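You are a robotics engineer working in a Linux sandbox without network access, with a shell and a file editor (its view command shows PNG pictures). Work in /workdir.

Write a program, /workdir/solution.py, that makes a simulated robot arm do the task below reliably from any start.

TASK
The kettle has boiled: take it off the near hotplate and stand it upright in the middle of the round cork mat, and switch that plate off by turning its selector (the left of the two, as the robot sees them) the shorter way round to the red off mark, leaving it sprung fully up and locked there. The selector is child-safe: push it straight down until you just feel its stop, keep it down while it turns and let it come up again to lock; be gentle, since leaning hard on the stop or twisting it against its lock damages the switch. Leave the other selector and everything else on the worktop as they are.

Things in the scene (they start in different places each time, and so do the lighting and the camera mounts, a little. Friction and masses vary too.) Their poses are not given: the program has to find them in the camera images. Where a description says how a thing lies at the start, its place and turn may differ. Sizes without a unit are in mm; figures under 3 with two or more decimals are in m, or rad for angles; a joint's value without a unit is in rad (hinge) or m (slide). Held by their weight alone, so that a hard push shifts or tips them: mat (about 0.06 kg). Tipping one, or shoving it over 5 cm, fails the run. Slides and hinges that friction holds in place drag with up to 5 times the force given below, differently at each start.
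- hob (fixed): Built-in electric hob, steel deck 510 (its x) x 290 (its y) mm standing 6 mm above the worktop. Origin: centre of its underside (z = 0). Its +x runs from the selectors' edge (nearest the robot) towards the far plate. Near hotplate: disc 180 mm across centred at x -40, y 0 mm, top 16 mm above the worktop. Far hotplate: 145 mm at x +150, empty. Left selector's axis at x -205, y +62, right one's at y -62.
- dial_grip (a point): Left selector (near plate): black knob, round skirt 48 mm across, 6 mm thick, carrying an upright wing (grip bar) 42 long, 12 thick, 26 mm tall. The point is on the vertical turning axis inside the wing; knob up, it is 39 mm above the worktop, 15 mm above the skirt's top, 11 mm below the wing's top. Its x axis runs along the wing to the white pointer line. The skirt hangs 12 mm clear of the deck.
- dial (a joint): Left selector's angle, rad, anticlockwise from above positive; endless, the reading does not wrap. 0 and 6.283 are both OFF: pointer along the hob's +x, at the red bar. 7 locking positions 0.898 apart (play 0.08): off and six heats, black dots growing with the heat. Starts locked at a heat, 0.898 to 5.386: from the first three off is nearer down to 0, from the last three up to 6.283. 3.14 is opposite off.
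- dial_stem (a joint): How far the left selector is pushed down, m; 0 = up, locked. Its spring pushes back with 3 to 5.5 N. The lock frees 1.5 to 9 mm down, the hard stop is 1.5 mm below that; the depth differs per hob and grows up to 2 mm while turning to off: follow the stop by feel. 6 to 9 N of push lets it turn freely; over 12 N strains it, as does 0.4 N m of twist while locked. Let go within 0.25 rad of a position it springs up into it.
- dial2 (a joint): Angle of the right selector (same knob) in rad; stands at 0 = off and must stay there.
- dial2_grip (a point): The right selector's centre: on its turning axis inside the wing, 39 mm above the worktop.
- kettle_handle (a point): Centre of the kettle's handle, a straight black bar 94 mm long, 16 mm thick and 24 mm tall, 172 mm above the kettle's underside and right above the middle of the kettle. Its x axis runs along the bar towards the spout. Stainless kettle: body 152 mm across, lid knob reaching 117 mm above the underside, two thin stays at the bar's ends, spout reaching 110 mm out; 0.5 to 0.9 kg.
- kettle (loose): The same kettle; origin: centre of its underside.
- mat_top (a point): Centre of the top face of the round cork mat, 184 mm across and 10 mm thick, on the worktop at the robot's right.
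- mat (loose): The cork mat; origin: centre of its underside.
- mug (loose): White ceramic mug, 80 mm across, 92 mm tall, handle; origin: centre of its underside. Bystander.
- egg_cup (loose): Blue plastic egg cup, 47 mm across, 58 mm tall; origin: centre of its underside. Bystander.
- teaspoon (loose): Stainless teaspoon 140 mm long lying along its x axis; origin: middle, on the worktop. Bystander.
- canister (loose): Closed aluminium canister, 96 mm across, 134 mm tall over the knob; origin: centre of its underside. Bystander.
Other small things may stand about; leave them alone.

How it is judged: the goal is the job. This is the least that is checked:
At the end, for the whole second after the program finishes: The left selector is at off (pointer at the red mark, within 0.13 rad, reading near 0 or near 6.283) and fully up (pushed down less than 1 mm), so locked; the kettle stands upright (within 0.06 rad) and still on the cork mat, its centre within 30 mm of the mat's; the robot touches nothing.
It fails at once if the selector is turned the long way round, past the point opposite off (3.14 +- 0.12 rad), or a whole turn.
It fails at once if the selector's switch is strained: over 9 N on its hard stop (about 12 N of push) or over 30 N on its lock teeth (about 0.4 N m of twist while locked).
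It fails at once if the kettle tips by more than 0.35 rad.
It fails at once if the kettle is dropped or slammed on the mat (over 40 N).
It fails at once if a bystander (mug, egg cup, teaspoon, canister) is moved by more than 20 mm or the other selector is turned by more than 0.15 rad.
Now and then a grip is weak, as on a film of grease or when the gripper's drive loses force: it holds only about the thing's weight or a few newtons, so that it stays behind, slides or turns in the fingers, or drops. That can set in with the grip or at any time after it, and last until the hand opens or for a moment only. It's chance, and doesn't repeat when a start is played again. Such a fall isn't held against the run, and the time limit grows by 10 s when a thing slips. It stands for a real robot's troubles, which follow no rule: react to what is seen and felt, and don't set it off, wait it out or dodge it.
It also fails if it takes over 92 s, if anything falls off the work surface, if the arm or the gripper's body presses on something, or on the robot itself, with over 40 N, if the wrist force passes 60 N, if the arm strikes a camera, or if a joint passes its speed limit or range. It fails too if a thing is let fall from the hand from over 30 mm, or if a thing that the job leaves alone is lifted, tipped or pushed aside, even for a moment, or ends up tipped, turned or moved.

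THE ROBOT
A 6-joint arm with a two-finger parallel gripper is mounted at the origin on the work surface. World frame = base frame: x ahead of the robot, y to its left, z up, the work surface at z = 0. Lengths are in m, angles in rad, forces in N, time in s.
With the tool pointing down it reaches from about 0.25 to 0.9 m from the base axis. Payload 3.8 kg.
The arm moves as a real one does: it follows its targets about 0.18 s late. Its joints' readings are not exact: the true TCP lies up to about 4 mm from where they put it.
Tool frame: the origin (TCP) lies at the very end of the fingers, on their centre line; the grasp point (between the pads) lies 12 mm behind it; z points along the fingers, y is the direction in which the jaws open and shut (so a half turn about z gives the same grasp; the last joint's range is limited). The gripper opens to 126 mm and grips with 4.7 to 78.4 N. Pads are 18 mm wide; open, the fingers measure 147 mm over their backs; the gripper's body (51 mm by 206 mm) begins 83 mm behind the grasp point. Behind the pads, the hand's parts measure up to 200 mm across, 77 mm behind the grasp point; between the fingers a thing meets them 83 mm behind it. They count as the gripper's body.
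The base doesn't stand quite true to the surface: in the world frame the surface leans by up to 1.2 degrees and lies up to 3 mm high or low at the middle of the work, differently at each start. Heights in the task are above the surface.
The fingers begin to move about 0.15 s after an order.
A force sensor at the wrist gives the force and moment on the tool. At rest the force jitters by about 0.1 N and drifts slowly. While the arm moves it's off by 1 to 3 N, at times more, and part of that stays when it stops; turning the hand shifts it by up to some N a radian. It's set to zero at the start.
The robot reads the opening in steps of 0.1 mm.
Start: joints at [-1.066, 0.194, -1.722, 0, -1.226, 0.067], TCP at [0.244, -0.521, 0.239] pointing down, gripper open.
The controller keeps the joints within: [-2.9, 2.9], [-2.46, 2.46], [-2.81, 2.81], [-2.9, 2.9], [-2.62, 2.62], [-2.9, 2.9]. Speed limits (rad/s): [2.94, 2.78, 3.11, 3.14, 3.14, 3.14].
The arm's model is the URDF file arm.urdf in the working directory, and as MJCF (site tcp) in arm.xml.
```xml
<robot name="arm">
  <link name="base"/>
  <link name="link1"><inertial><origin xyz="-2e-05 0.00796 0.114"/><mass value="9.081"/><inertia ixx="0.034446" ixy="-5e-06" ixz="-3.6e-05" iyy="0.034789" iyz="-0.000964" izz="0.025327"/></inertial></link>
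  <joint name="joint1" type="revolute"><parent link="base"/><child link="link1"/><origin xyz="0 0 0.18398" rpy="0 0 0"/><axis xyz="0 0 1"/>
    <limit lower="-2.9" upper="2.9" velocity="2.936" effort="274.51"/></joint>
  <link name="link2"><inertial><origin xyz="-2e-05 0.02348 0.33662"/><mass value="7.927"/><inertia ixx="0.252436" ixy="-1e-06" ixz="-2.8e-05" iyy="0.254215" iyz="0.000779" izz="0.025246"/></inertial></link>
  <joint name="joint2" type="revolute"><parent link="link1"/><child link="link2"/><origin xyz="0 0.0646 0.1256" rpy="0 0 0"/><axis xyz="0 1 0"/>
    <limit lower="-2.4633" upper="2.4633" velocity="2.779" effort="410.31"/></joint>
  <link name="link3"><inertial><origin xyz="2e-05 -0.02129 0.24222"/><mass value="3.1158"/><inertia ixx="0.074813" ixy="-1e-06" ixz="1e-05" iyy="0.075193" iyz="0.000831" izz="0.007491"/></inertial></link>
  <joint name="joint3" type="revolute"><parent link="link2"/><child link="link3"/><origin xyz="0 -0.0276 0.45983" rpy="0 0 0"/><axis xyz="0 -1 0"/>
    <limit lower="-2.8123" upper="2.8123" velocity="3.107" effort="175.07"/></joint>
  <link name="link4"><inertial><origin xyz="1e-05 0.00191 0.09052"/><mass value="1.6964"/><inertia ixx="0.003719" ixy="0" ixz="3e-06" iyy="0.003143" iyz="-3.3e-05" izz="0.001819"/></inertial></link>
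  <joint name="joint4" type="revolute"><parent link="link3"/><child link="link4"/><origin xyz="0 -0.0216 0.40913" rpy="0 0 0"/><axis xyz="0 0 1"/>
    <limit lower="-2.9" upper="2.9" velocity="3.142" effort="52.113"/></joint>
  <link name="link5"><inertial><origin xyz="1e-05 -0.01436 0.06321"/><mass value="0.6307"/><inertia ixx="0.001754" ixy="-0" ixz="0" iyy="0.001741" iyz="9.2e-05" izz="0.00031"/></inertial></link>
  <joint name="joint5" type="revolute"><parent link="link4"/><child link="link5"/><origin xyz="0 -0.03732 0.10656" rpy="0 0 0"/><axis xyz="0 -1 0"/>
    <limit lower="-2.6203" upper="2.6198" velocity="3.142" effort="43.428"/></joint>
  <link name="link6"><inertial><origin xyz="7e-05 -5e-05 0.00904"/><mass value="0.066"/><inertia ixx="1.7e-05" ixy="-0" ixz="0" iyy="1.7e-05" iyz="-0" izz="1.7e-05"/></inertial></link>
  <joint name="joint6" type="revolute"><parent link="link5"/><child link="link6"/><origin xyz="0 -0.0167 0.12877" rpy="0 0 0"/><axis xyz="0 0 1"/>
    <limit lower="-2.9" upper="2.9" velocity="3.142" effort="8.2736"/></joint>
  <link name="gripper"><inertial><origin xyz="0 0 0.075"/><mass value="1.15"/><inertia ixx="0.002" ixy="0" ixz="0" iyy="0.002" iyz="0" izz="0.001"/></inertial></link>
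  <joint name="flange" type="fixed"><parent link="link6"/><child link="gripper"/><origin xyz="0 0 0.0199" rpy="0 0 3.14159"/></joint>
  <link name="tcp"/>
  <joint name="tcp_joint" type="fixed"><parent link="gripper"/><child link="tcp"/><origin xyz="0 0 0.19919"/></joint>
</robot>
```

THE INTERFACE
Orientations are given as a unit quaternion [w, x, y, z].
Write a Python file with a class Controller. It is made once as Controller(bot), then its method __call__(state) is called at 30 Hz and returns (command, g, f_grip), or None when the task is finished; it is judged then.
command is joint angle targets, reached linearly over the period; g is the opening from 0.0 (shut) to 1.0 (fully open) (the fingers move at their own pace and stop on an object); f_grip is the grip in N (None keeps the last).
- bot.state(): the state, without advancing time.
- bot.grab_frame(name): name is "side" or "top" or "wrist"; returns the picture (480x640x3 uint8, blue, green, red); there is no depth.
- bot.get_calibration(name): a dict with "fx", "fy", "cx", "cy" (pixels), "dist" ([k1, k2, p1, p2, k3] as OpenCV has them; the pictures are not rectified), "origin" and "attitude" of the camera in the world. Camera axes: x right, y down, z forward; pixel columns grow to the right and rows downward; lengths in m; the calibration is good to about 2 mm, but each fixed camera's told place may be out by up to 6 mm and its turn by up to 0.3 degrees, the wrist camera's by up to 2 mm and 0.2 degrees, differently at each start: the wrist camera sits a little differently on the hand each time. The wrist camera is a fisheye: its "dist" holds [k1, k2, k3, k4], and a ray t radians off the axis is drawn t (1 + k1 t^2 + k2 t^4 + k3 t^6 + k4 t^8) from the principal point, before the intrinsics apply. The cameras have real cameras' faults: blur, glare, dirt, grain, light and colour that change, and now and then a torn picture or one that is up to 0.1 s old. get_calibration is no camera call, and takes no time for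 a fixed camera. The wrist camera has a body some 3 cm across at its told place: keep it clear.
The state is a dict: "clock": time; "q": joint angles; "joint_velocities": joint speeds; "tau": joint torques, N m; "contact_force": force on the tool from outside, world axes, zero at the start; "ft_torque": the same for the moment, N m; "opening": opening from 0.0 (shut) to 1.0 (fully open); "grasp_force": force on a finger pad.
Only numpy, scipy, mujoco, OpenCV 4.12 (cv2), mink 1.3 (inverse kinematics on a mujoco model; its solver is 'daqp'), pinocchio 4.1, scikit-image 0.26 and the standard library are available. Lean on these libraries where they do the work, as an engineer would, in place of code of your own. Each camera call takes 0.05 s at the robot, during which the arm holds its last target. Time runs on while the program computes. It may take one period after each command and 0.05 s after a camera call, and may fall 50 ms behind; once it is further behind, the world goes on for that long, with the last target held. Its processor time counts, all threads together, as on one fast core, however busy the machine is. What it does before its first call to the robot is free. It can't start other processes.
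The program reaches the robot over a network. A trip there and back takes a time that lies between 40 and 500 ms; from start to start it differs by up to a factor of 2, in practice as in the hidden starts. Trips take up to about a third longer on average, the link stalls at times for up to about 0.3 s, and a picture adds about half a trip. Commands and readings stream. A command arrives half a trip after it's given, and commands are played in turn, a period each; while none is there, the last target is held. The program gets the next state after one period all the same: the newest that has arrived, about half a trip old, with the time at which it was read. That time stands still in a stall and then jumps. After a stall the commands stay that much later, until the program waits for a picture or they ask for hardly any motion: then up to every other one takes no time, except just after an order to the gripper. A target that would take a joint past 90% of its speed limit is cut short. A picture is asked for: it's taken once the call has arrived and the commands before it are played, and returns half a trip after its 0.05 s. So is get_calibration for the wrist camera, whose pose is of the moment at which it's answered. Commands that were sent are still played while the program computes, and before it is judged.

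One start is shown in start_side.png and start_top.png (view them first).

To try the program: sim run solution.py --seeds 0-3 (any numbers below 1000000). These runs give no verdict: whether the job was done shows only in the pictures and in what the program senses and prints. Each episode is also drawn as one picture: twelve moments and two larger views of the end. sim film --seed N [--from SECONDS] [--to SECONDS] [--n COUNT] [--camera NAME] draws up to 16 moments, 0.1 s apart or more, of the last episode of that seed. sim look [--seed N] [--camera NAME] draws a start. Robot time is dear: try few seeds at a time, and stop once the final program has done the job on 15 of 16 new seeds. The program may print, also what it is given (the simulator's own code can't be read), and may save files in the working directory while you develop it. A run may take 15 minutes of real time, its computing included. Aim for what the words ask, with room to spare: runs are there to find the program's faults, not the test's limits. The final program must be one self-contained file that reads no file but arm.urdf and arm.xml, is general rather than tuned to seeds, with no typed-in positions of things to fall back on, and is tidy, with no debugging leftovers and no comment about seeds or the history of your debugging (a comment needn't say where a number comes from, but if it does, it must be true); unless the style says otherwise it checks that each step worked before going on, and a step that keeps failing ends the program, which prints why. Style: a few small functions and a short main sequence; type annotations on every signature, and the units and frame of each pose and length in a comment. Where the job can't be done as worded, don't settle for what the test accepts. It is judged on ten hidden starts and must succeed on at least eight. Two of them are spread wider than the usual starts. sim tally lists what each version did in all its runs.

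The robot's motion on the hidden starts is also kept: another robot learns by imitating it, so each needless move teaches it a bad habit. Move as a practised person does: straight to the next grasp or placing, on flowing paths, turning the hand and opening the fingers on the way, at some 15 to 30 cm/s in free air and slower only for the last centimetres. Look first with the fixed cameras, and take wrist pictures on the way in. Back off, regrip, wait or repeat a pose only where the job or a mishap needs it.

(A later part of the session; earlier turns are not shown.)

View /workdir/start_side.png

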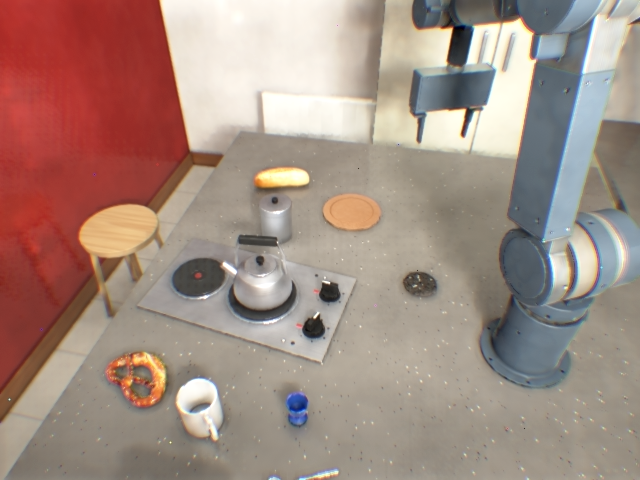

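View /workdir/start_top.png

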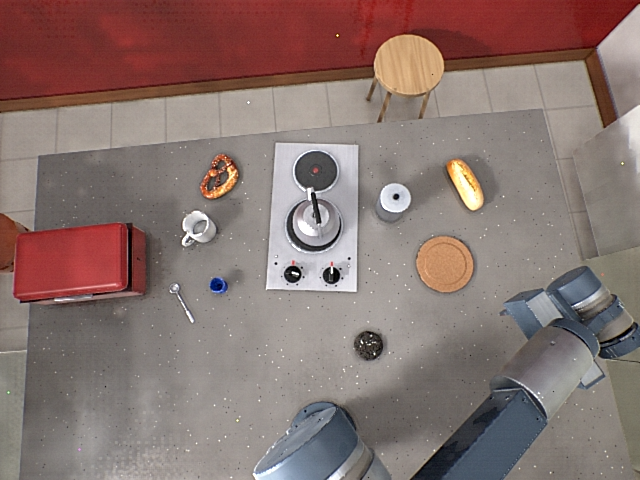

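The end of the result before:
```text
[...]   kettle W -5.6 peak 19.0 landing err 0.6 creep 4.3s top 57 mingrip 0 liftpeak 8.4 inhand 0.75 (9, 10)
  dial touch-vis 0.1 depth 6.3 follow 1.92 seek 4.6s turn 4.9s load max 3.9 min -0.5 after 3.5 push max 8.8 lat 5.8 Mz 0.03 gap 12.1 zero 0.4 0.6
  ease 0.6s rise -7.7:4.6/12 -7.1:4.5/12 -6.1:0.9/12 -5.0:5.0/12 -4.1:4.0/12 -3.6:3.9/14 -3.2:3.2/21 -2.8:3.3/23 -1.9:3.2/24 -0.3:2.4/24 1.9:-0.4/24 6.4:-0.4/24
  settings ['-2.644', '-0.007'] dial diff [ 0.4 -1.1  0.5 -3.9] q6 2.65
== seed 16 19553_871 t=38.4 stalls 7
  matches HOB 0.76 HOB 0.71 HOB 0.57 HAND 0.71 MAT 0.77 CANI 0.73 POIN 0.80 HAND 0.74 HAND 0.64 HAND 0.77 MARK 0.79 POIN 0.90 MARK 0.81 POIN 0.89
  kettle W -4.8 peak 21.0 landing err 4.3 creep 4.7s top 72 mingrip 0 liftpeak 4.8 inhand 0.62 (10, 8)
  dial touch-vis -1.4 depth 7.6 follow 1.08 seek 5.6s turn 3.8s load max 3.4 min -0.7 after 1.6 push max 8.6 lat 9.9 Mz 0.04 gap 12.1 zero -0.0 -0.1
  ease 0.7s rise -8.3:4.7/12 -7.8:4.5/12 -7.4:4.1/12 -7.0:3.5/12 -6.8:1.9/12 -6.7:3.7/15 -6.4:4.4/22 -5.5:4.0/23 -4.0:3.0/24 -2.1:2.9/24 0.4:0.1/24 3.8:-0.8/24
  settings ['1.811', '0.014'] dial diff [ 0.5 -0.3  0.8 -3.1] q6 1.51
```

```bash
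cd /workdir; sed -n '1,75p;205,700p' solution.py; awk 'length>120{print FILENAME": "FNR": "length}' solution.py
```

```bash
cd /workdir; cat solution.py devtail.py > dev.py; sim run dev.py --seeds 100-105 > out.txt; grep -v -e printed -e drawn -e log out.txt; python summ.py out.txt | grep -v '  ease'
```

```text
"""Stand the kettle on the cork mat, then push and turn the left selector to off.

Units are m, rad, N and s. A pose is [x, y, z, yaw], in the world frame unless a comment says
otherwise. The tool always points down; its yaw is the heading of its x axis, unwrapped.
"""
from __future__ import annotations

from collections import deque
from dataclasses import dataclass, replace
from typing import Any, Callable, Generator, Iterable, Sequence

import cv2
import mink
import mujoco
import numpy as np
from scipy.optimize import least_squares
from scipy.spatial.transform import Rotation

cv2.setNumThreads(1)

Array = np.ndarray
Shape = list[Array]  # convex parts, each as n x 3 points in the thing's own frame, m
Steps = Generator[None, None, Any]  # yields once per control period

PERIOD = 1 / 30  # s
TRIES = 4
MATCHES = (0.55, 0.48, 0.41, 0.34)  # the match asked of the first picture of a thing, and of each retake
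UP = np.array([0., 0., 1., 0.])  # pose offset of 1 m upwards

# Robot
FULL_OPENING = 0.126  # m
ARM_OFFSET = 0.0386  # m, sideways offset of the tool from joint 1's plane
WRIST_RANGE = 2.88  # rad, usable range of joint 6
CLEAR_ROWS = 305  # rows of the wrist picture above the gripper's body
TRAVEL = 0.27  # m/s in free air
SPIN = 1.5  # rad/s of yaw in free air

# Kettle
HANDLE_HEIGHT = 0.172  # m, handle's centre above the kettle's underside
GRASP_DEPTH = 0.013  # m, TCP below the handle's centre
HANG = HANDLE_HEIGHT - GRASP_DEPTH  # m, TCP above the held kettle's underside
MAT_TOP, PLATE_TOP = 0.010, 0.016  # m above the worktop
LEAN = np.radians(1.2)  # rad, the most that the worktop leans
SETDOWN_HEIGHT = 0.038  # m over the mat at which the carry ends
MOST_SLIDE = 0.025  # m that the handle can slide down before it leaves the jaws
LOST_GAP = 0.010  # m, opening below which the handle has left the jaws

# Selector
DIAL = np.array([-0.205, 0.062, 0.])  # m, left selector's axis in the hob frame
SKIRT_TOP = 0.024  # m above the worktop, knob up
NOTCH = 2 * np.pi / 7  # rad between locking positions
PRELOAD, SPRING_RATE = 3.0, 200.  # N with the knob up, and N/m of travel
# The stop is stiff and is felt late, so every mm/s of approach adds about 3 N to the push.
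SEEK_SPEED, FOLLOW_SPEED = 0.0012, 0.0005  # m/s


class Failure(Exception):
    """A step kept failing; the message says why."""


# ---------------------------------------------------------------- shapes

def disc(x: float, y: float, radius: float, *heights: float) -> Array:
    """Points of a level circle about (x, y) at each height, m."""
    turn = np.linspace(0, 2 * np.pi, 40, endpoint=False)
    return np.array([[x + radius * np.cos(a), y + radius * np.sin(a), z] for z in heights for a in turn])


# Hob frame: the two plates and the two knobs' skirts.
HOB = [disc(0.150, 0, 0.0725, 0.016), disc(-0.040, 0, 0.090, 0.016),
       disc(-0.205, 0.062, 0.026, 0.006, 0.020), disc(-0.205, -0.062, 0.026, 0.006, 0.020)]
# Hob axes, origin on the worktop under the left selector: bezel, heat dots, lamp, other bezel.
BEZEL = [disc(0, 0, 0.028, 0.006)]
MARKS = BEZEL + [disc(0.036 * np.cos(k * NOTCH), 0.036 * np.sin(k * NOTCH), 0.0012 + 0.0004 * k, 0.006)
                 for k in range(1, 7)] + [disc(0.033, 0.056, 0.0048, 0.006), disc(0, -0.124, 0.028, 0.006)]

def find_edges(view: View, shape: Shape, pose: Array, reach: int) -> tuple[Array, Array, Array]:
    """Outline points (m, own frame) with an edge within reach pixels, their normals and the edges' pixels."""
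    points, normals = map(np.vstack, zip(*(outline(view, part, pose) for part in shape)))
    pixels = view.project(place(pose, points))
    offsets = np.arange(-reach - 1, reach + 1.1, 0.25)
    probes = (pixels[:, None] + normals[:, None] * offsets[:, None]).astype(np.float32)
    profiles = cv2.remap(view.image, probes, None, cv2.INTER_CUBIC, borderMode=cv2.BORDER_REPLICATE)
    drops = profiles[:, :-8] - profiles[:, 8:]
    peak = drops.argmax(axis=1)
    seen = (drops.max(axis=1) > 0.08) & (0 < peak) & (peak < drops.shape[1] - 1) & (pixels[:, 1] < len(view.image))
    return points[seen], normals[seen], (pixels + normals * offsets[4 + peak, None])[seen]


def refine(views: list[View], shape: Shape, guess: Array, free: str, reaches: Sequence[int] = (3, 2, 2)) -> Array:
    """Fit the shape's outline to the pictures' edges; free names which of the pose's "xyza" may change."""
    scale = np.array([0.001, 0.001, 0.001, 0.01]) * [axis in free for axis in "xyza"]
    change = np.zeros(5)  # scaled change of pose, and the pixels by which blur has swollen the outline

    def misfit(x: Array) -> Array:
        pose = guess + scale * x[:4]
        errors = [((view.project(place(pose, points)) - edges) * normals).sum(axis=1) + x[4]
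                  for view, (points, normals, edges) in zip(views, found) if len(points)]
        return np.concatenate(errors + [0.05 * x])

    for reach in reaches:
        found = [find_edges(view, shape, guess + scale * change[:4], reach) for view in views]
        change = least_squares(misfit, change, loss="cauchy", f_scale=reach / 4, max_nfev=6).x
    return guess + scale * change[:4]


# ---------------------------------------------------------------- robot

class Robot:
    """The arm's targets and senses. Motions are generators that update the targets once a period."""

    def __init__(self, bot: Any) -> None:
        self.bot = bot
        model = mujoco.MjModel.from_xml_path("arm.xml")
        self.measured, self.commanded = mink.Configuration(model), mink.Configuration(model)
        self.task = mink.FrameTask("tcp", "site", position_cost=1., orientation_cost=1.)
        self.lifts: deque[float] = deque(maxlen=3)  # latest upward forces on the tool, N
        self.backlog = 0  # periods by which a stall of the link may have delayed the commands
        self.state = {"clock": -1.}
        self.sense(bot.state())
        self.commanded.update(self.state["q"])
        self.target = self.pose.copy()  # commanded TCP pose
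        self.opening, self.grip = FULL_OPENING, 20.  # commanded, m and N
        self.camera: View | None = None  # wrist camera in the tool frame

    def sense(self, state: dict[str, Any]) -> None:
        stalled = state["clock"] <= self.state["clock"]
        self.backlog = self.backlog + 1 if stalled else max(self.backlog - 1, 0)
        self.state = state
        self.lifts.append(state["contact_force"][2])
        self.measured.update(state["q"])
        tool = self.measured.get_transform_frame_to_world("tcp", "site")
        self.axes = tool.rotation().as_matrix()  # tool axes in the world
        near = state["q"][0] - state["q"][5]
        yaw = near + wrap(np.arctan2(self.axes[1, 0], self.axes[0, 0]) - near)
        self.pose = np.r_[tool.translation(), yaw]  # measured TCP pose

    @property
    def lift(self) -> float:
        """Smoothed upward force on the tool, N."""
        return float(np.mean(self.lifts))

    @property
    def gap(self) -> float:
        """Measured opening, m."""
        return self.state["opening"] * FULL_OPENING

    def command(self) -> tuple[Array, float, float]:
        attitude = mink.SO3.from_rpy_radians(np.pi, 0, self.target[3])
        self.task.set_target(mink.SE3.from_rotation_and_translation(attitude, self.target[:3]))
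        for _ in range(2):
            self.commanded.integrate_inplace(mink.solve_ik(self.commanded, [self.task], 1., "daqp", 1e-8), 1.)
        return self.commanded.q, self.opening / FULL_OPENING, self.grip

    def calibrate_camera(self) -> None:
        """Find the wrist camera's place on the hand from where it sees the open fingers."""
        told = make_view(self.bot.grab_frame("wrist"), self.bot.get_calibration("wrist"))
        self.sense(self.bot.state())
        self.camera = replace(told, origin=(told.origin - self.pose[:3]) @ self.axes, axes=self.axes.T @ told.axes)
        shift = refine([shade(self.camera)], FINGERTIPS, np.zeros(4), "xyz", (4, 2, 2))[:3]
        if np.abs(shift).max() < 0.004:
            self.camera.origin -= shift

    def snap(self) -> View:
        """A wrist picture, placed in the world."""
        image = self.bot.grab_frame("wrist")[:CLEAR_ROWS]
        self.sense(self.bot.state())
        return replace(self.camera, image=image, origin=self.pose[:3] + self.axes @ self.camera.origin,
                       axes=self.axes @ self.camera.axes)

    def look(self) -> Generator[None, None, View]:
        """A wrist picture once the arm has caught up with its target."""
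        yield from self.wait(0.25)
        return self.snap()

    def wait(self, seconds: float, until: Callable[[], bool] = lambda: False) -> Steps:
        for _ in range(round(seconds / PERIOD)):
            if until():
                return
            yield

    def path(self, *legs: tuple[Array, float], blend: float = 0.55) -> Array:
        """One pose a period along straight legs of (end pose, speed in m/s), blended over blend seconds."""
        corners = np.array([self.target] + [end for end, _ in legs])
        spans = [max(np.linalg.norm(leg[:3]) / speed, abs(leg[3]) / SPIN, 1e-3)
                 for leg, (_, speed) in zip(np.diff(corners, axis=0), legs)]
        times = np.r_[0, np.cumsum(spans)]
        window = np.hanning(round(blend / PERIOD) + 2)[1:-1]
        ticks = np.arange(2 - len(window), times[-1] / PERIOD + len(window)) * PERIOD
        return np.stack([np.convolve(np.interp(ticks, times, axis), window / window.sum(), "valid")
                         for axis in corners.T], axis=1)

    def move(self, *legs: tuple[Array, float], blend: float = 0.55, until: Callable[[], bool] = lambda: False) -> Steps:
        """Follow a path, or brake as soon as until() holds."""
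        step = np.zeros(4)
        for pose in self.path(*legs, blend=blend):
            if until():
                for share in np.linspace(1, 0, 10):
                    self.target = self.target + share * step
                    yield
                return
            step, self.target = pose - self.target, pose
            yield

    def sink(self, speed: float) -> None:
        """Lower the target by one period at speed (m/s), but not blindly while the link stalls."""
        if not self.backlog:
            self.target = self.target - UP * speed * PERIOD

    def creep(self, speed: float, floor: float, felt: Callable[[], bool]) -> Generator[None, None, bool]:
        """Sink at speed (m/s) until felt(); False if the TCP gets down to the height floor (m) first."""
        while not felt():
            if self.target[2] < floor:
                return False
            self.sink(speed)
            yield
        return True


# ---------------------------------------------------------------- survey

@dataclass
class Scene:
    """World poses; dial is on the worktop under the left selector, with the hob's yaw, which is off."""
    handle: Array
    mat: Array
    dial: Array
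    setting: float  # rad from off to the pointer, the shorter way
    canister: Array | None

    def correct(self, handle: Array) -> None:
        """Shift the other things by the fixed cameras' error, given the handle's pose as seen from close by."""
        error = np.clip(handle - self.handle, -0.018, 0.018) * [1, 1, 0, 0]
        self.mat, self.dial = self.mat + error, self.dial + error
        if self.canister is not None:
            self.canister = self.canister + error


def read_scene(views: list[View]) -> tuple[Scene, float]:
    """Everything in the top and side views, first made to agree on where the hob is; and the worst match."""
    hob, hob_match = search([shade(views[0])], HOB, np.array([0.6, 0, 0]), 0.3, np.arange(-0.9, 0.91, 0.05), 0.005)
    hobs = [refine([view], HOB, search([view], HOB, hob[:3], 0.04, hob[3:], 0.003)[0], "xya")
            for view in map(shade, views)]
    hob = np.r_[np.mean(hobs, axis=0)[:3], hobs[0][3]]
    views = [replace(view, origin=view.origin + (hob - own)[:3]) for view, own in zip(views, hobs)]
    dark, warm = [shade(view) for view in views], [warmth(view) for view in views]
    handle, handle_match = search(dark, HANDLE, place(hob, [-0.040, 0, PLATE_TOP + HANDLE_HEIGHT]), 0.05,
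                                  np.arange(-np.pi / 2, np.pi / 2, 0.08), 0.003)
    mat, mat_match = search(warm, MAT, place(hob, [-0.15, -0.35, 0]), 0.35, [0], 0.005)
    canister, canister_match = search(dark, CANISTER_KNOB, place(hob, [0, -0.38, 0]), 0.22, [0], 0.003)
    dial = np.r_[place(hob, DIAL), hob[3]]
    pointer, _ = search([shade(views[0], 1)], POINTER, dial[:3], 0.004, hob[3] + NOTCH * np.arange(1, 7), 0.001)
    scene = Scene(refine(dark, HANDLE, handle, "xya"), refine(warm, MAT, mat, "xy"), dial,
                  wrap(pointer[3] - hob[3]), canister if canister_match > 0.6 else None)
    return scene, min(hob_match, handle_match, mat_match)


def survey(bot: Any) -> Scene:
    for needed in MATCHES:
        scene, match = read_scene([make_view(bot.grab_frame(name), bot.get_calibration(name))
                                   for name in ("top", "side")])
        if match > needed:
            return scene
    raise Failure("the fixed cameras don't show the hob, the kettle and the mat")


# ---------------------------------------------------------------- kettle

def sight_handle(robot: Robot, guess: Array, reach: float, turn: float) -> Generator[None, None, Array]:
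    """The handle's pose from a wrist picture, within reach (m) and turn (rad) of a guess."""
    for needed in MATCHES:
        views = [shade((yield from robot.look()))]
        handle, match = search(views, HANDLE, guess[:3], reach, guess[3] + np.arange(-turn, turn + 0.01, 0.06), 0.002)
        if match > needed:
            return refine(views, HANDLE, handle, "xya")
        reach, turn = reach + 0.02, turn + 0.24
    raise Failure("the wrist camera doesn't show the kettle's handle")


def grasp_kettle(robot: Robot, guess: Array) -> Generator[None, None, tuple[Array, View]]:
    """Close the jaws across the handle; returns the handle's pose and a wrist picture of the grasp."""
    robot.opening = 0.07
    yield from robot.move((np.r_[place(guess, [-0.015, 0, 0.055]), guess[3]], TRAVEL))
    handle = yield from sight_handle(robot, guess, 0.03, 0.12)
    robot.opening = 0.045
    yield from robot.move((handle - UP * GRASP_DEPTH, 0.2))
    robot.opening, robot.grip = 0., 55.
    yield from robot.wait(1.2, until=lambda: robot.gap < 0.019)
    picture = robot.snap()
    if robot.gap < LOST_GAP:
        raise Failure("the jaws closed on nothing: the kettle isn't standing where it seemed to")
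    return handle, picture


def carry_height(scene: Scene, start: Array) -> float:
    """The lowest safe height (m) for the kettle's underside on the way to the mat; a short fall doesn't tip it."""
    def passes(thing: Array, room: float) -> bool:  # room: m between the centres
        return np.linalg.norm(np.linspace(start[:2], scene.mat[:2], 40) - thing[:2], axis=1).min() < room

    if scene.canister is None or passes(scene.canister, 0.155):
        return 0.17
    if passes(place(scene.dial, [0, -2 * DIAL[1], 0]), 0.115):  # the right selector
        return 0.072
    return MAT_TOP + SETDOWN_HEIGHT


def landing_yaw(scene: Scene, yaw: float) -> float:
    """The yaw (rad) nearest the given one at which the spout clears a canister beside the mat."""
    if scene.canister is None or np.linalg.norm((scene.canister - scene.mat)[:2]) > 0.18:
        return yaw
    dx, dy = (scene.canister - scene.mat)[:2]
    aim = wrap(yaw - np.arctan2(dy, dx), np.pi)
    return yaw + np.copysign(max(0.7 - abs(aim), 0), aim)


def slide_in_hand(before: View, after: View) -> float:
    """How far the kettle may have slid down in the jaws between two wrist pictures, m."""
    old, new = (edge_field(shade(view).image) for view in (before, after))
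    (top, bottom), (left, right), reach = (205, 266), (278, 362), 10  # pixels: the lid ahead of the fingers
    scores = cv2.matchTemplate(new[top - reach:bottom + reach, left - reach:right + reach],
                               old[top:bottom, left:right], cv2.TM_CCORR_NORMED)
    _, match, _, (_, row) = cv2.minMaxLoc(scores)
    return min(0.003 * abs(row - reach), MOST_SLIDE) if match > 0.4 else MOST_SLIDE  # 3 mm a pixel


def carry_kettle(robot: Robot, scene: Scene) -> Generator[None, None, tuple[Array, float]]:
    """Carry the kettle to over the mat; returns the last TCP pose it was held at, and the loaded reading, N."""
    poses, lifts = [robot.pose], [robot.lift]

    def lost() -> bool:
        if robot.gap > LOST_GAP:
            poses.append(robot.pose)
            lifts.append(robot.lift)
        return robot.gap <= LOST_GAP

    start = robot.target
    end = np.r_[scene.mat[:2], MAT_TOP + SETDOWN_HEIGHT + HANG, landing_yaw(scene, start[3])]
    raised = start + UP * 0.042  # far enough for the jaws to clear a handle that stays behind
    level = carry_height(scene, start) + HANG
    yield from robot.move((start + UP * 0.008, 0.06), (raised, 0.11), (at_height(start, max(level, raised[2])), 0.22),
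                          (at_height(end, level), TRAVEL), (end, 0.2), until=lost)
    return poses[-1], float(np.median(lifts[-30:]))


def set_kettle_down(robot: Robot, margin: float, loaded: float) -> Steps:
    """Lower the kettle, by feel from margin (m) over the mat, until its weight leaves the reading loaded (N)."""
    def unloaded() -> bool:
        return robot.lift > loaded + 2.8 and robot.pose[2] < landing + margin + 0.005

    landing = MAT_TOP + HANG  # m, TCP height at which the mat is expected
    yield from robot.move((at_height(robot.target, landing + min(margin, SETDOWN_HEIGHT)), 0.12), blend=0.4)
    while (yield from robot.creep(0.005, landing - 0.03, unloaded)):
        yield from robot.wait(0.1)
        if unloaded():
            return
    raise Failure("the mat isn't felt under the kettle")


def clear_of_kettle(robot: Robot) -> Array:
    """The TCP pose straight above the present target that clears the standing kettle's handle."""
    return at_height(robot.target, max(robot.target[2], PLATE_TOP + HANDLE_HEIGHT + 0.04))


def find_kettle(robot: Robot, last: Array) -> Generator[None, None, Array]:
    """The handle's pose after the kettle has left the jaws at the TCP pose last."""
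    guess = at_height(last, HANDLE_HEIGHT + 0.005)  # it may stand on the worktop, the mat or the hob
    yield from robot.move((clear_of_kettle(robot), 0.2), (np.r_[place(guess, [-0.05, 0, 0.13]), guess[3]], TRAVEL))
    return (yield from sight_handle(robot, guess, 0.12, 0.72))


def move_kettle(robot: Robot, scene: Scene) -> Steps:
    """Take the kettle to the mat, and pick it up again wherever it slips."""
    guess = scene.handle
    margin = 0.003 + LEAN * np.linalg.norm((scene.mat - guess)[:2])  # m, how much higher than thought the mat may lie
    for attempt in range(TRIES):
        handle, gripped = yield from grasp_kettle(robot, guess)
        if attempt == 0:
            scene.correct(handle)
        last, loaded = yield from carry_kettle(robot, scene)
        placed = False
        if robot.gap > LOST_GAP:
            slide = slide_in_hand(gripped, robot.snap())
            yield from set_kettle_down(robot, margin + slide, loaded)
            last, placed = robot.pose, robot.gap > LOST_GAP and slide < 0.01
        robot.opening = 0.07
        yield from robot.wait(0.2)
        if placed:
            return
        print("the kettle slipped in the jaws")
        if np.linalg.norm((last - handle)[:2]) < 0.015 and last[2] < handle[2] + 0.03:  # it stayed behind
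            guess = handle
        else:
            guess, margin = (yield from find_kettle(robot, last)), 0.02
            if np.linalg.norm((guess - scene.mat)[:2]) < 0.014:
                return
    raise Failure("the kettle keeps slipping from the jaws")


# ---------------------------------------------------------------- selector

def yaw_limits(dial: Array) -> Array:
    """The lowest and highest tool yaw (rad) that joint 6 allows over the selector."""
    heading = np.arctan2(dial[1], dial[0]) + np.arcsin(ARM_OFFSET / np.hypot(*dial[:2]))
    return heading + np.array([-WRIST_RANGE, WRIST_RANGE])


def turn_yaws(dial: Array, setting: float, yaw: float) -> Array:
    """Tool yaws (rad) to grip the wing at and to end at: the pair that fits joint 6 best, else nearest yaw."""
    def cost(pair: Array) -> float:
        return 200 * np.abs(pair - np.clip(pair, *limits)) @ [2, 1] + abs(pair[0] - yaw)

    limits = yaw_limits(dial)
    return np.clip(min((dial[3] + flip + np.array([setting, 0]) for flip in (-np.pi, 0, np.pi)), key=cost), *limits)


def over_dial(dial: Array, yaw: float) -> Array:
    """The TCP pose from which the wrist camera sees the selector clear of the fingers."""
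    return np.r_[place(np.r_[dial[:3], yaw], [-0.015, 0, 0.075]), yaw]


def sight_dial(robot: Robot, guess: Array) -> Generator[None, None, tuple[Array, float]]:
    """The selector's pose (as Scene.dial) and setting (rad from off) from a wrist picture."""
    for needed in MATCHES:
        view = yield from robot.look()
        dark, light = [shade(view)], [shade(view, 1)]
        dial, marks_match = search(dark, MARKS[:-1], guess[:3], 0.03, guess[3:], 0.001)
        dial = refine(dark, MARKS, dial, "xyza")
        pointer, match = search(light, POINTER, dial[:3], 0.006, dial[3] + np.arange(42) * NOTCH / 6, 0.001)
        if min(marks_match, match) > needed:
            return dial, wrap(refine(light, POINTER, pointer, "xya", (2, 2))[3] - dial[3])
    raise Failure("the wrist camera doesn't show the selector")


@dataclass
class Push:
    """The references for reading the wrist sensor while the fingertips press on the knob's skirt."""
    robot: Robot
    zero: float  # N, upward reading without a load
    top: float  # m, TCP height with the knob up
    twist: float  # N m, reading about the vertical without a load

    def load(self) -> float:
        """The force on the stop: the push less the spring's share, N."""
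        return self.robot.lift - self.zero - PRELOAD - SPRING_RATE * (self.top - self.robot.pose[2])

    def jammed(self) -> bool:
        """Whether the wing resists turning, or is prising the jaws open."""
        return abs(self.robot.state["ft_torque"][2] - self.twist) > 0.2 or self.robot.gap > 0.0175


def touch_skirt(robot: Robot, dial: Array, yaw: float, locked: bool) -> Generator[None, None, Push]:
    """Straddle the wing and sink until the spring is felt. Between positions the knob sits just over its stop."""
    zero, twist, skirt = robot.lift, robot.state["ft_torque"][2], dial[2] + SKIRT_TOP
    robot.opening, robot.grip = 0.022, 6.
    yield from robot.move((np.r_[dial[:2], skirt + 0.032, yaw], 0.15), (np.r_[dial[:2], skirt + 0.002, yaw], 0.1))
    felt = yield from robot.creep(0.004 if locked else 0.002, skirt - 0.015,
                                  lambda: robot.lift > zero + 1.7 and robot.pose[2] < skirt + 0.004)
    if not felt:
        raise Failure("the selector's spring isn't felt")
    return Push(robot, zero, robot.pose[2] if locked else skirt, twist)


def push_dial(robot: Robot, push: Push) -> Generator[None, None, bool]:
    """Close the jaws lightly on the wing while pushing on; True once the stop is felt."""
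    zero, felt = push.zero, 0
    robot.opening = 0.
    for _ in range(round(15 / PERIOD)):
        load = push.load()
        felt = felt + 1 if load > 2 else 0
        if felt > 2 and robot.gap < 0.0175:
            return True
        if load < 2:  # track the sensor's drift
            push.zero = np.clip(push.zero + load * PERIOD / 1.2, zero - 1.2, zero + 1.5)
        if load < 0.7:
            robot.sink(SEEK_SPEED)
        yield
    return False


def turn_dial(robot: Robot, push: Push, end: float) -> Steps:
    """Turn the pushed knob to the tool yaw end (rad), following its stop down; give up if it jams."""
    top_rate, rate = np.clip(abs(end - robot.target[3]) / 2.2, 0.3, 0.9), 0.  # rad/s
    for _ in range(round(15 / PERIOD)):
        if push.jammed() or abs(robot.pose[3] - end) < 0.02:
            return
        load, left = push.load(), end - robot.target[3]
        if load < 1.1:
            robot.sink(FOLLOW_SPEED)
        rate += 0.12 * (top_rate * (1 if load > 0.5 else 0.35) - rate)
        step = min(rate, np.sqrt(3 * abs(left))) * PERIOD
        if robot.backlog < 3:  # holding still after a stall lets the late commands catch up
            robot.target = robot.target + [0, 0, 0, np.clip(left, -step, step)]
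        yield


def ease_off(robot: Robot) -> Steps:
    """Rise off the stop with the wing still held: letting go while on the stop would jolt it."""
    stop = robot.pose[2]  # m
    yield from robot.move((robot.target + UP * 0.005, 0.06), blend=0.15)
    for _ in robot.wait(2., until=lambda: robot.pose[2] > stop + 0.0003):
        robot.target = robot.target + UP * 0.006 * PERIOD
        yield


def leave_dial(robot: Robot, dial: Array, push: Push) -> Generator[None, None, bool]:
    """Open the jaws and withdraw; True if the pushed knob was felt to spring up after the fingertips."""
    robot.opening, lifts = 0.024, []
    for _ in robot.move((at_height(robot.target, max(dial[2] + SKIRT_TOP + 0.003, robot.target[2])), 0.025),
                        (at_height(robot.target, dial[2] + 0.06), 0.15), (over_dial(dial, robot.target[3]), 0.15)):
        if push.top - 0.002 < robot.pose[2] < push.top + 0.002:
            lifts.append(robot.lift - push.zero)
        yield
    return max(lifts, default=0) > 1


def switch_off(robot: Robot, scene: Scene) -> Steps:
    """Turn the selector to off, and go on from wherever it stands if it isn't seen there."""
    clear = clear_of_kettle(robot)
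    hover = over_dial(scene.dial, turn_yaws(scene.dial, scene.setting, clear[3])[0])
    yield from robot.move((clear, 0.2), (at_height(0.7 * clear + 0.3 * hover, clear[2]), TRAVEL), (hover, TRAVEL))
    dial, setting = yield from sight_dial(robot, scene.dial)
    for _ in range(TRIES):
        play = wrap(setting, NOTCH)
        locked = abs(play) < 0.18
        start, end = turn_yaws(dial, setting - play if locked else setting, robot.target[3])
        if abs(start - robot.target[3]) > 0.2:
            yield from robot.move((over_dial(dial, start), TRAVEL))
        push = yield from touch_skirt(robot, dial, start, locked)
        if (yield from push_dial(robot, push)):
            yield from turn_dial(robot, push, end)
        yield from ease_off(robot)
        sprung = yield from leave_dial(robot, dial, push)
        dial, setting = yield from sight_dial(robot, dial)
        if sprung and abs(setting) < 0.12:
            return
        print(f"the selector stands {setting:.2f} rad from off, {'' if sprung else 'not '}sprung up; trying again")
    raise Failure("the selector won't lock at off")


# ---------------------------------------------------------------- main sequence

def job(robot: Robot) -> Steps:
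    scene = survey(robot.bot)
    robot.calibrate_camera()
    yield from move_kettle(robot, scene)
    yield from switch_off(robot, scene)
    print("done: the kettle is on the mat and the plate is off")


class Controller:
    def __init__(self, bot: Any) -> None:
        self.robot = Robot(bot)
        self.steps = job(self.robot)

    def __call__(self, state: dict[str, Any]) -> tuple[Array, float, float] | None:
        self.robot.sense(state)
        try:
            next(self.steps)
        except StopIteration:
            return None
        except Failure as failure:
            print(f"stopped: {failure}")
            return None
        return self.robot.command()
```

```text
seed 100: ran (31.52 s, 0.46 s of it while the program computed)
  peaks (forces smoothed over 0.04 s; joint_speed as a share of its limit): {'wrist_N': 11.76, 'joint_speed': 0.28}
    done: the kettle is on the mat and the plate is off
seed 101: ran (22.61 s, 0.38 s of it while the program computed)
  peaks (forces smoothed over 0.04 s; joint_speed as a share of its limit): {'wrist_N': 11.37, 'joint_speed': 0.27}
    the kettle slipped in the jaws
    stopped: the jaws closed on nothing: the kettle isn't standing where it seemed to
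seed 102: ran (31.32 s, 0.45 s of it while the program computed)
  peaks (forces smoothed over 0.04 s; joint_speed as a share of its limit): {'wrist_N': 16.96, 'joint_speed': 0.21}
    done: the kettle is on the mat and the plate is off
seed 103: ran (33.4 s, 0.46 s of it while the program computed)
  peaks (forces smoothed over 0.04 s; joint_speed as a share of its limit): {'wrist_N': 18.97, 'joint_speed': 0.61}
    done: the kettle is on the mat and the plate is off
seed 104: ran (32.7 s, 0.52 s of it while the program computed)
  peaks (forces smoothed over 0.04 s; joint_speed as a share of its limit): {'wrist_N': 15.03, 'joint_speed': 0.25}
    done: the kettle is on the mat and the plate is off
seed 105: ran (35.25 s, 0.44 s of it while the program computed)
  peaks (forces smoothed over 0.04 s; joint_speed as a share of its limit): {'wrist_N': 17.83, 'joint_speed': 0.62}
    done: the kettle is on the mat and the plate is off
6 run
== seed 100 19607_944 t=30.1 stalls 5
  matches HOB 0.79 HOB 0.76 HOB 0.65 HAND 0.65 MAT 0.78 CANI 0.79 POIN 0.87 HAND 0.77 MARK 0.69 POIN 0.63 MARK 0.77 POIN 0.75
  kettle W -7.9 peak 17.9 landing err 2.0 creep 2.1s top 57 mingrip 55 liftpeak 2.0 inhand 0.80 (10, 10)
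  dial touch-vis -1.2 depth 7.4 follow 1.76 seek 5.6s turn 5.3s load max 4.0 min -0.5 after 1.6 push max 9.0 lat 6.7 Mz 0.03 gap 12.1 zero 0.2 0.5
  settings ['-2.630', '-0.042'] dial diff [-0.6 -1.1  0.6 -0.4] q6 2.87
== seed 101 19595_254 t=21.2 stalls 5
  matches HOB 0.77 HOB 0.73 HOB 0.62 HAND 0.73 MAT 0.80 CANI 0.76 POIN 0.85 HAND 0.65 HAND 0.76 HAND 0.12 HAND 0.32 HAND 0.49
  kettle W -7.2 peak 17.0 landing err 8.1 creep 4.1s top 170 mingrip 55 liftpeak 2.5 inhand 0.70 (10, 5)
  settings [] dial diff  q6 0.43
== seed 102 19605_992 t=29.8 stalls 6
  matches HOB 0.79 HOB 0.77 HOB 0.62 HAND 0.69 MAT 0.69 CANI 0.75 POIN 0.84 HAND 0.65 MARK 0.71 POIN 0.83 MARK 0.68 POIN 0.80
  kettle W -6.5 peak 21.9 landing err -3.7 creep 3.4s top 57 mingrip 55 liftpeak 5.8 inhand 0.81 (10, 10)
  dial touch-vis 0.5 depth 7.8 follow 0.05 seek 5.7s turn 2.9s load max 4.5 min 0.2 after 4.9 push max 10.1 lat 9.1 Mz 0.03 gap 12.1 zero 0.0 0.1
  settings ['-0.851', '0.033'] dial diff [0.  0.7 0.9 2.6] q6 1.11
== seed 103 19609_191 t=31.9 stalls 17
  matches HOB 0.68 HOB 0.65 HOB 0.67 HAND 0.60 MAT 0.79 CANI 0.78 POIN 0.86 HAND 0.69 MARK 0.77 POIN 0.87 MARK 0.79 POIN 0.89
  kettle W -6.6 peak 19.3 landing err -0.8 creep 3.5s top 72 mingrip 55 liftpeak 5.2 inhand 0.80 (10, 9)
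  dial touch-vis 1.1 depth 5.6 follow 1.85 seek 3.8s turn 6.6s load max 4.0 min -1.3 after 2.4 push max 8.6 lat 18.7 Mz 0.07 gap 14.6 zero -0.5 0.3
  settings ['-2.750', '-0.033'] dial diff [2.3 1.4 2.6 2.4] q6 2.68
== seed 104 19636_282 t=31.2 stalls 5
  matches HOB 0.77 HOB 0.67 HOB 0.64 HAND 0.76 MAT 0.71 CANI 0.81 POIN 0.89 HAND 0.81 MARK 0.72 POIN 0.82 MARK 0.82 POIN 0.71
  kettle W -5.5 peak 19.4 landing err -2.2 creep 3.8s top 57 mingrip 55 liftpeak 4.3 inhand 0.80 (10, 10)
  dial touch-vis -1.2 depth 6.0 follow 1.11 seek 4.4s turn 3.8s load max 4.1 min -0.9 after 2.2 push max 9.1 lat 6.0 Mz 0.03 gap 11.9 zero -0.2 0.2
  settings ['-1.803', '0.043'] dial diff [-0.6 -1.1 -0.4 -0. ] q6 2.74
== seed 105 19652_480 t=33.8 stalls 23
  matches HOB 0.77 HOB 0.74 HOB 0.64 HAND 0.58 MAT 0.67 CANI 0.76 POIN 0.84 HAND 0.77 MARK 0.82 POIN 0.86 MARK 0.78 POIN 0.89
  kettle W -7.3 peak 18.6 landing err 2.3 creep 2.7s top 170 mingrip 55 liftpeak 4.8 inhand 0.90 (10, 10)
  dial touch-vis 1.8 depth 8.6 follow 2.00 seek 6.5s turn 6.7s load max 3.8 min -0.8 after 2.0 push max 8.9 lat 16.8 Mz 0.10 gap 12.8 zero 0.1 0.2
  settings ['-2.647', '-0.036'] dial diff [2.8 0.6 1.5 0.8] q6 2.75
```

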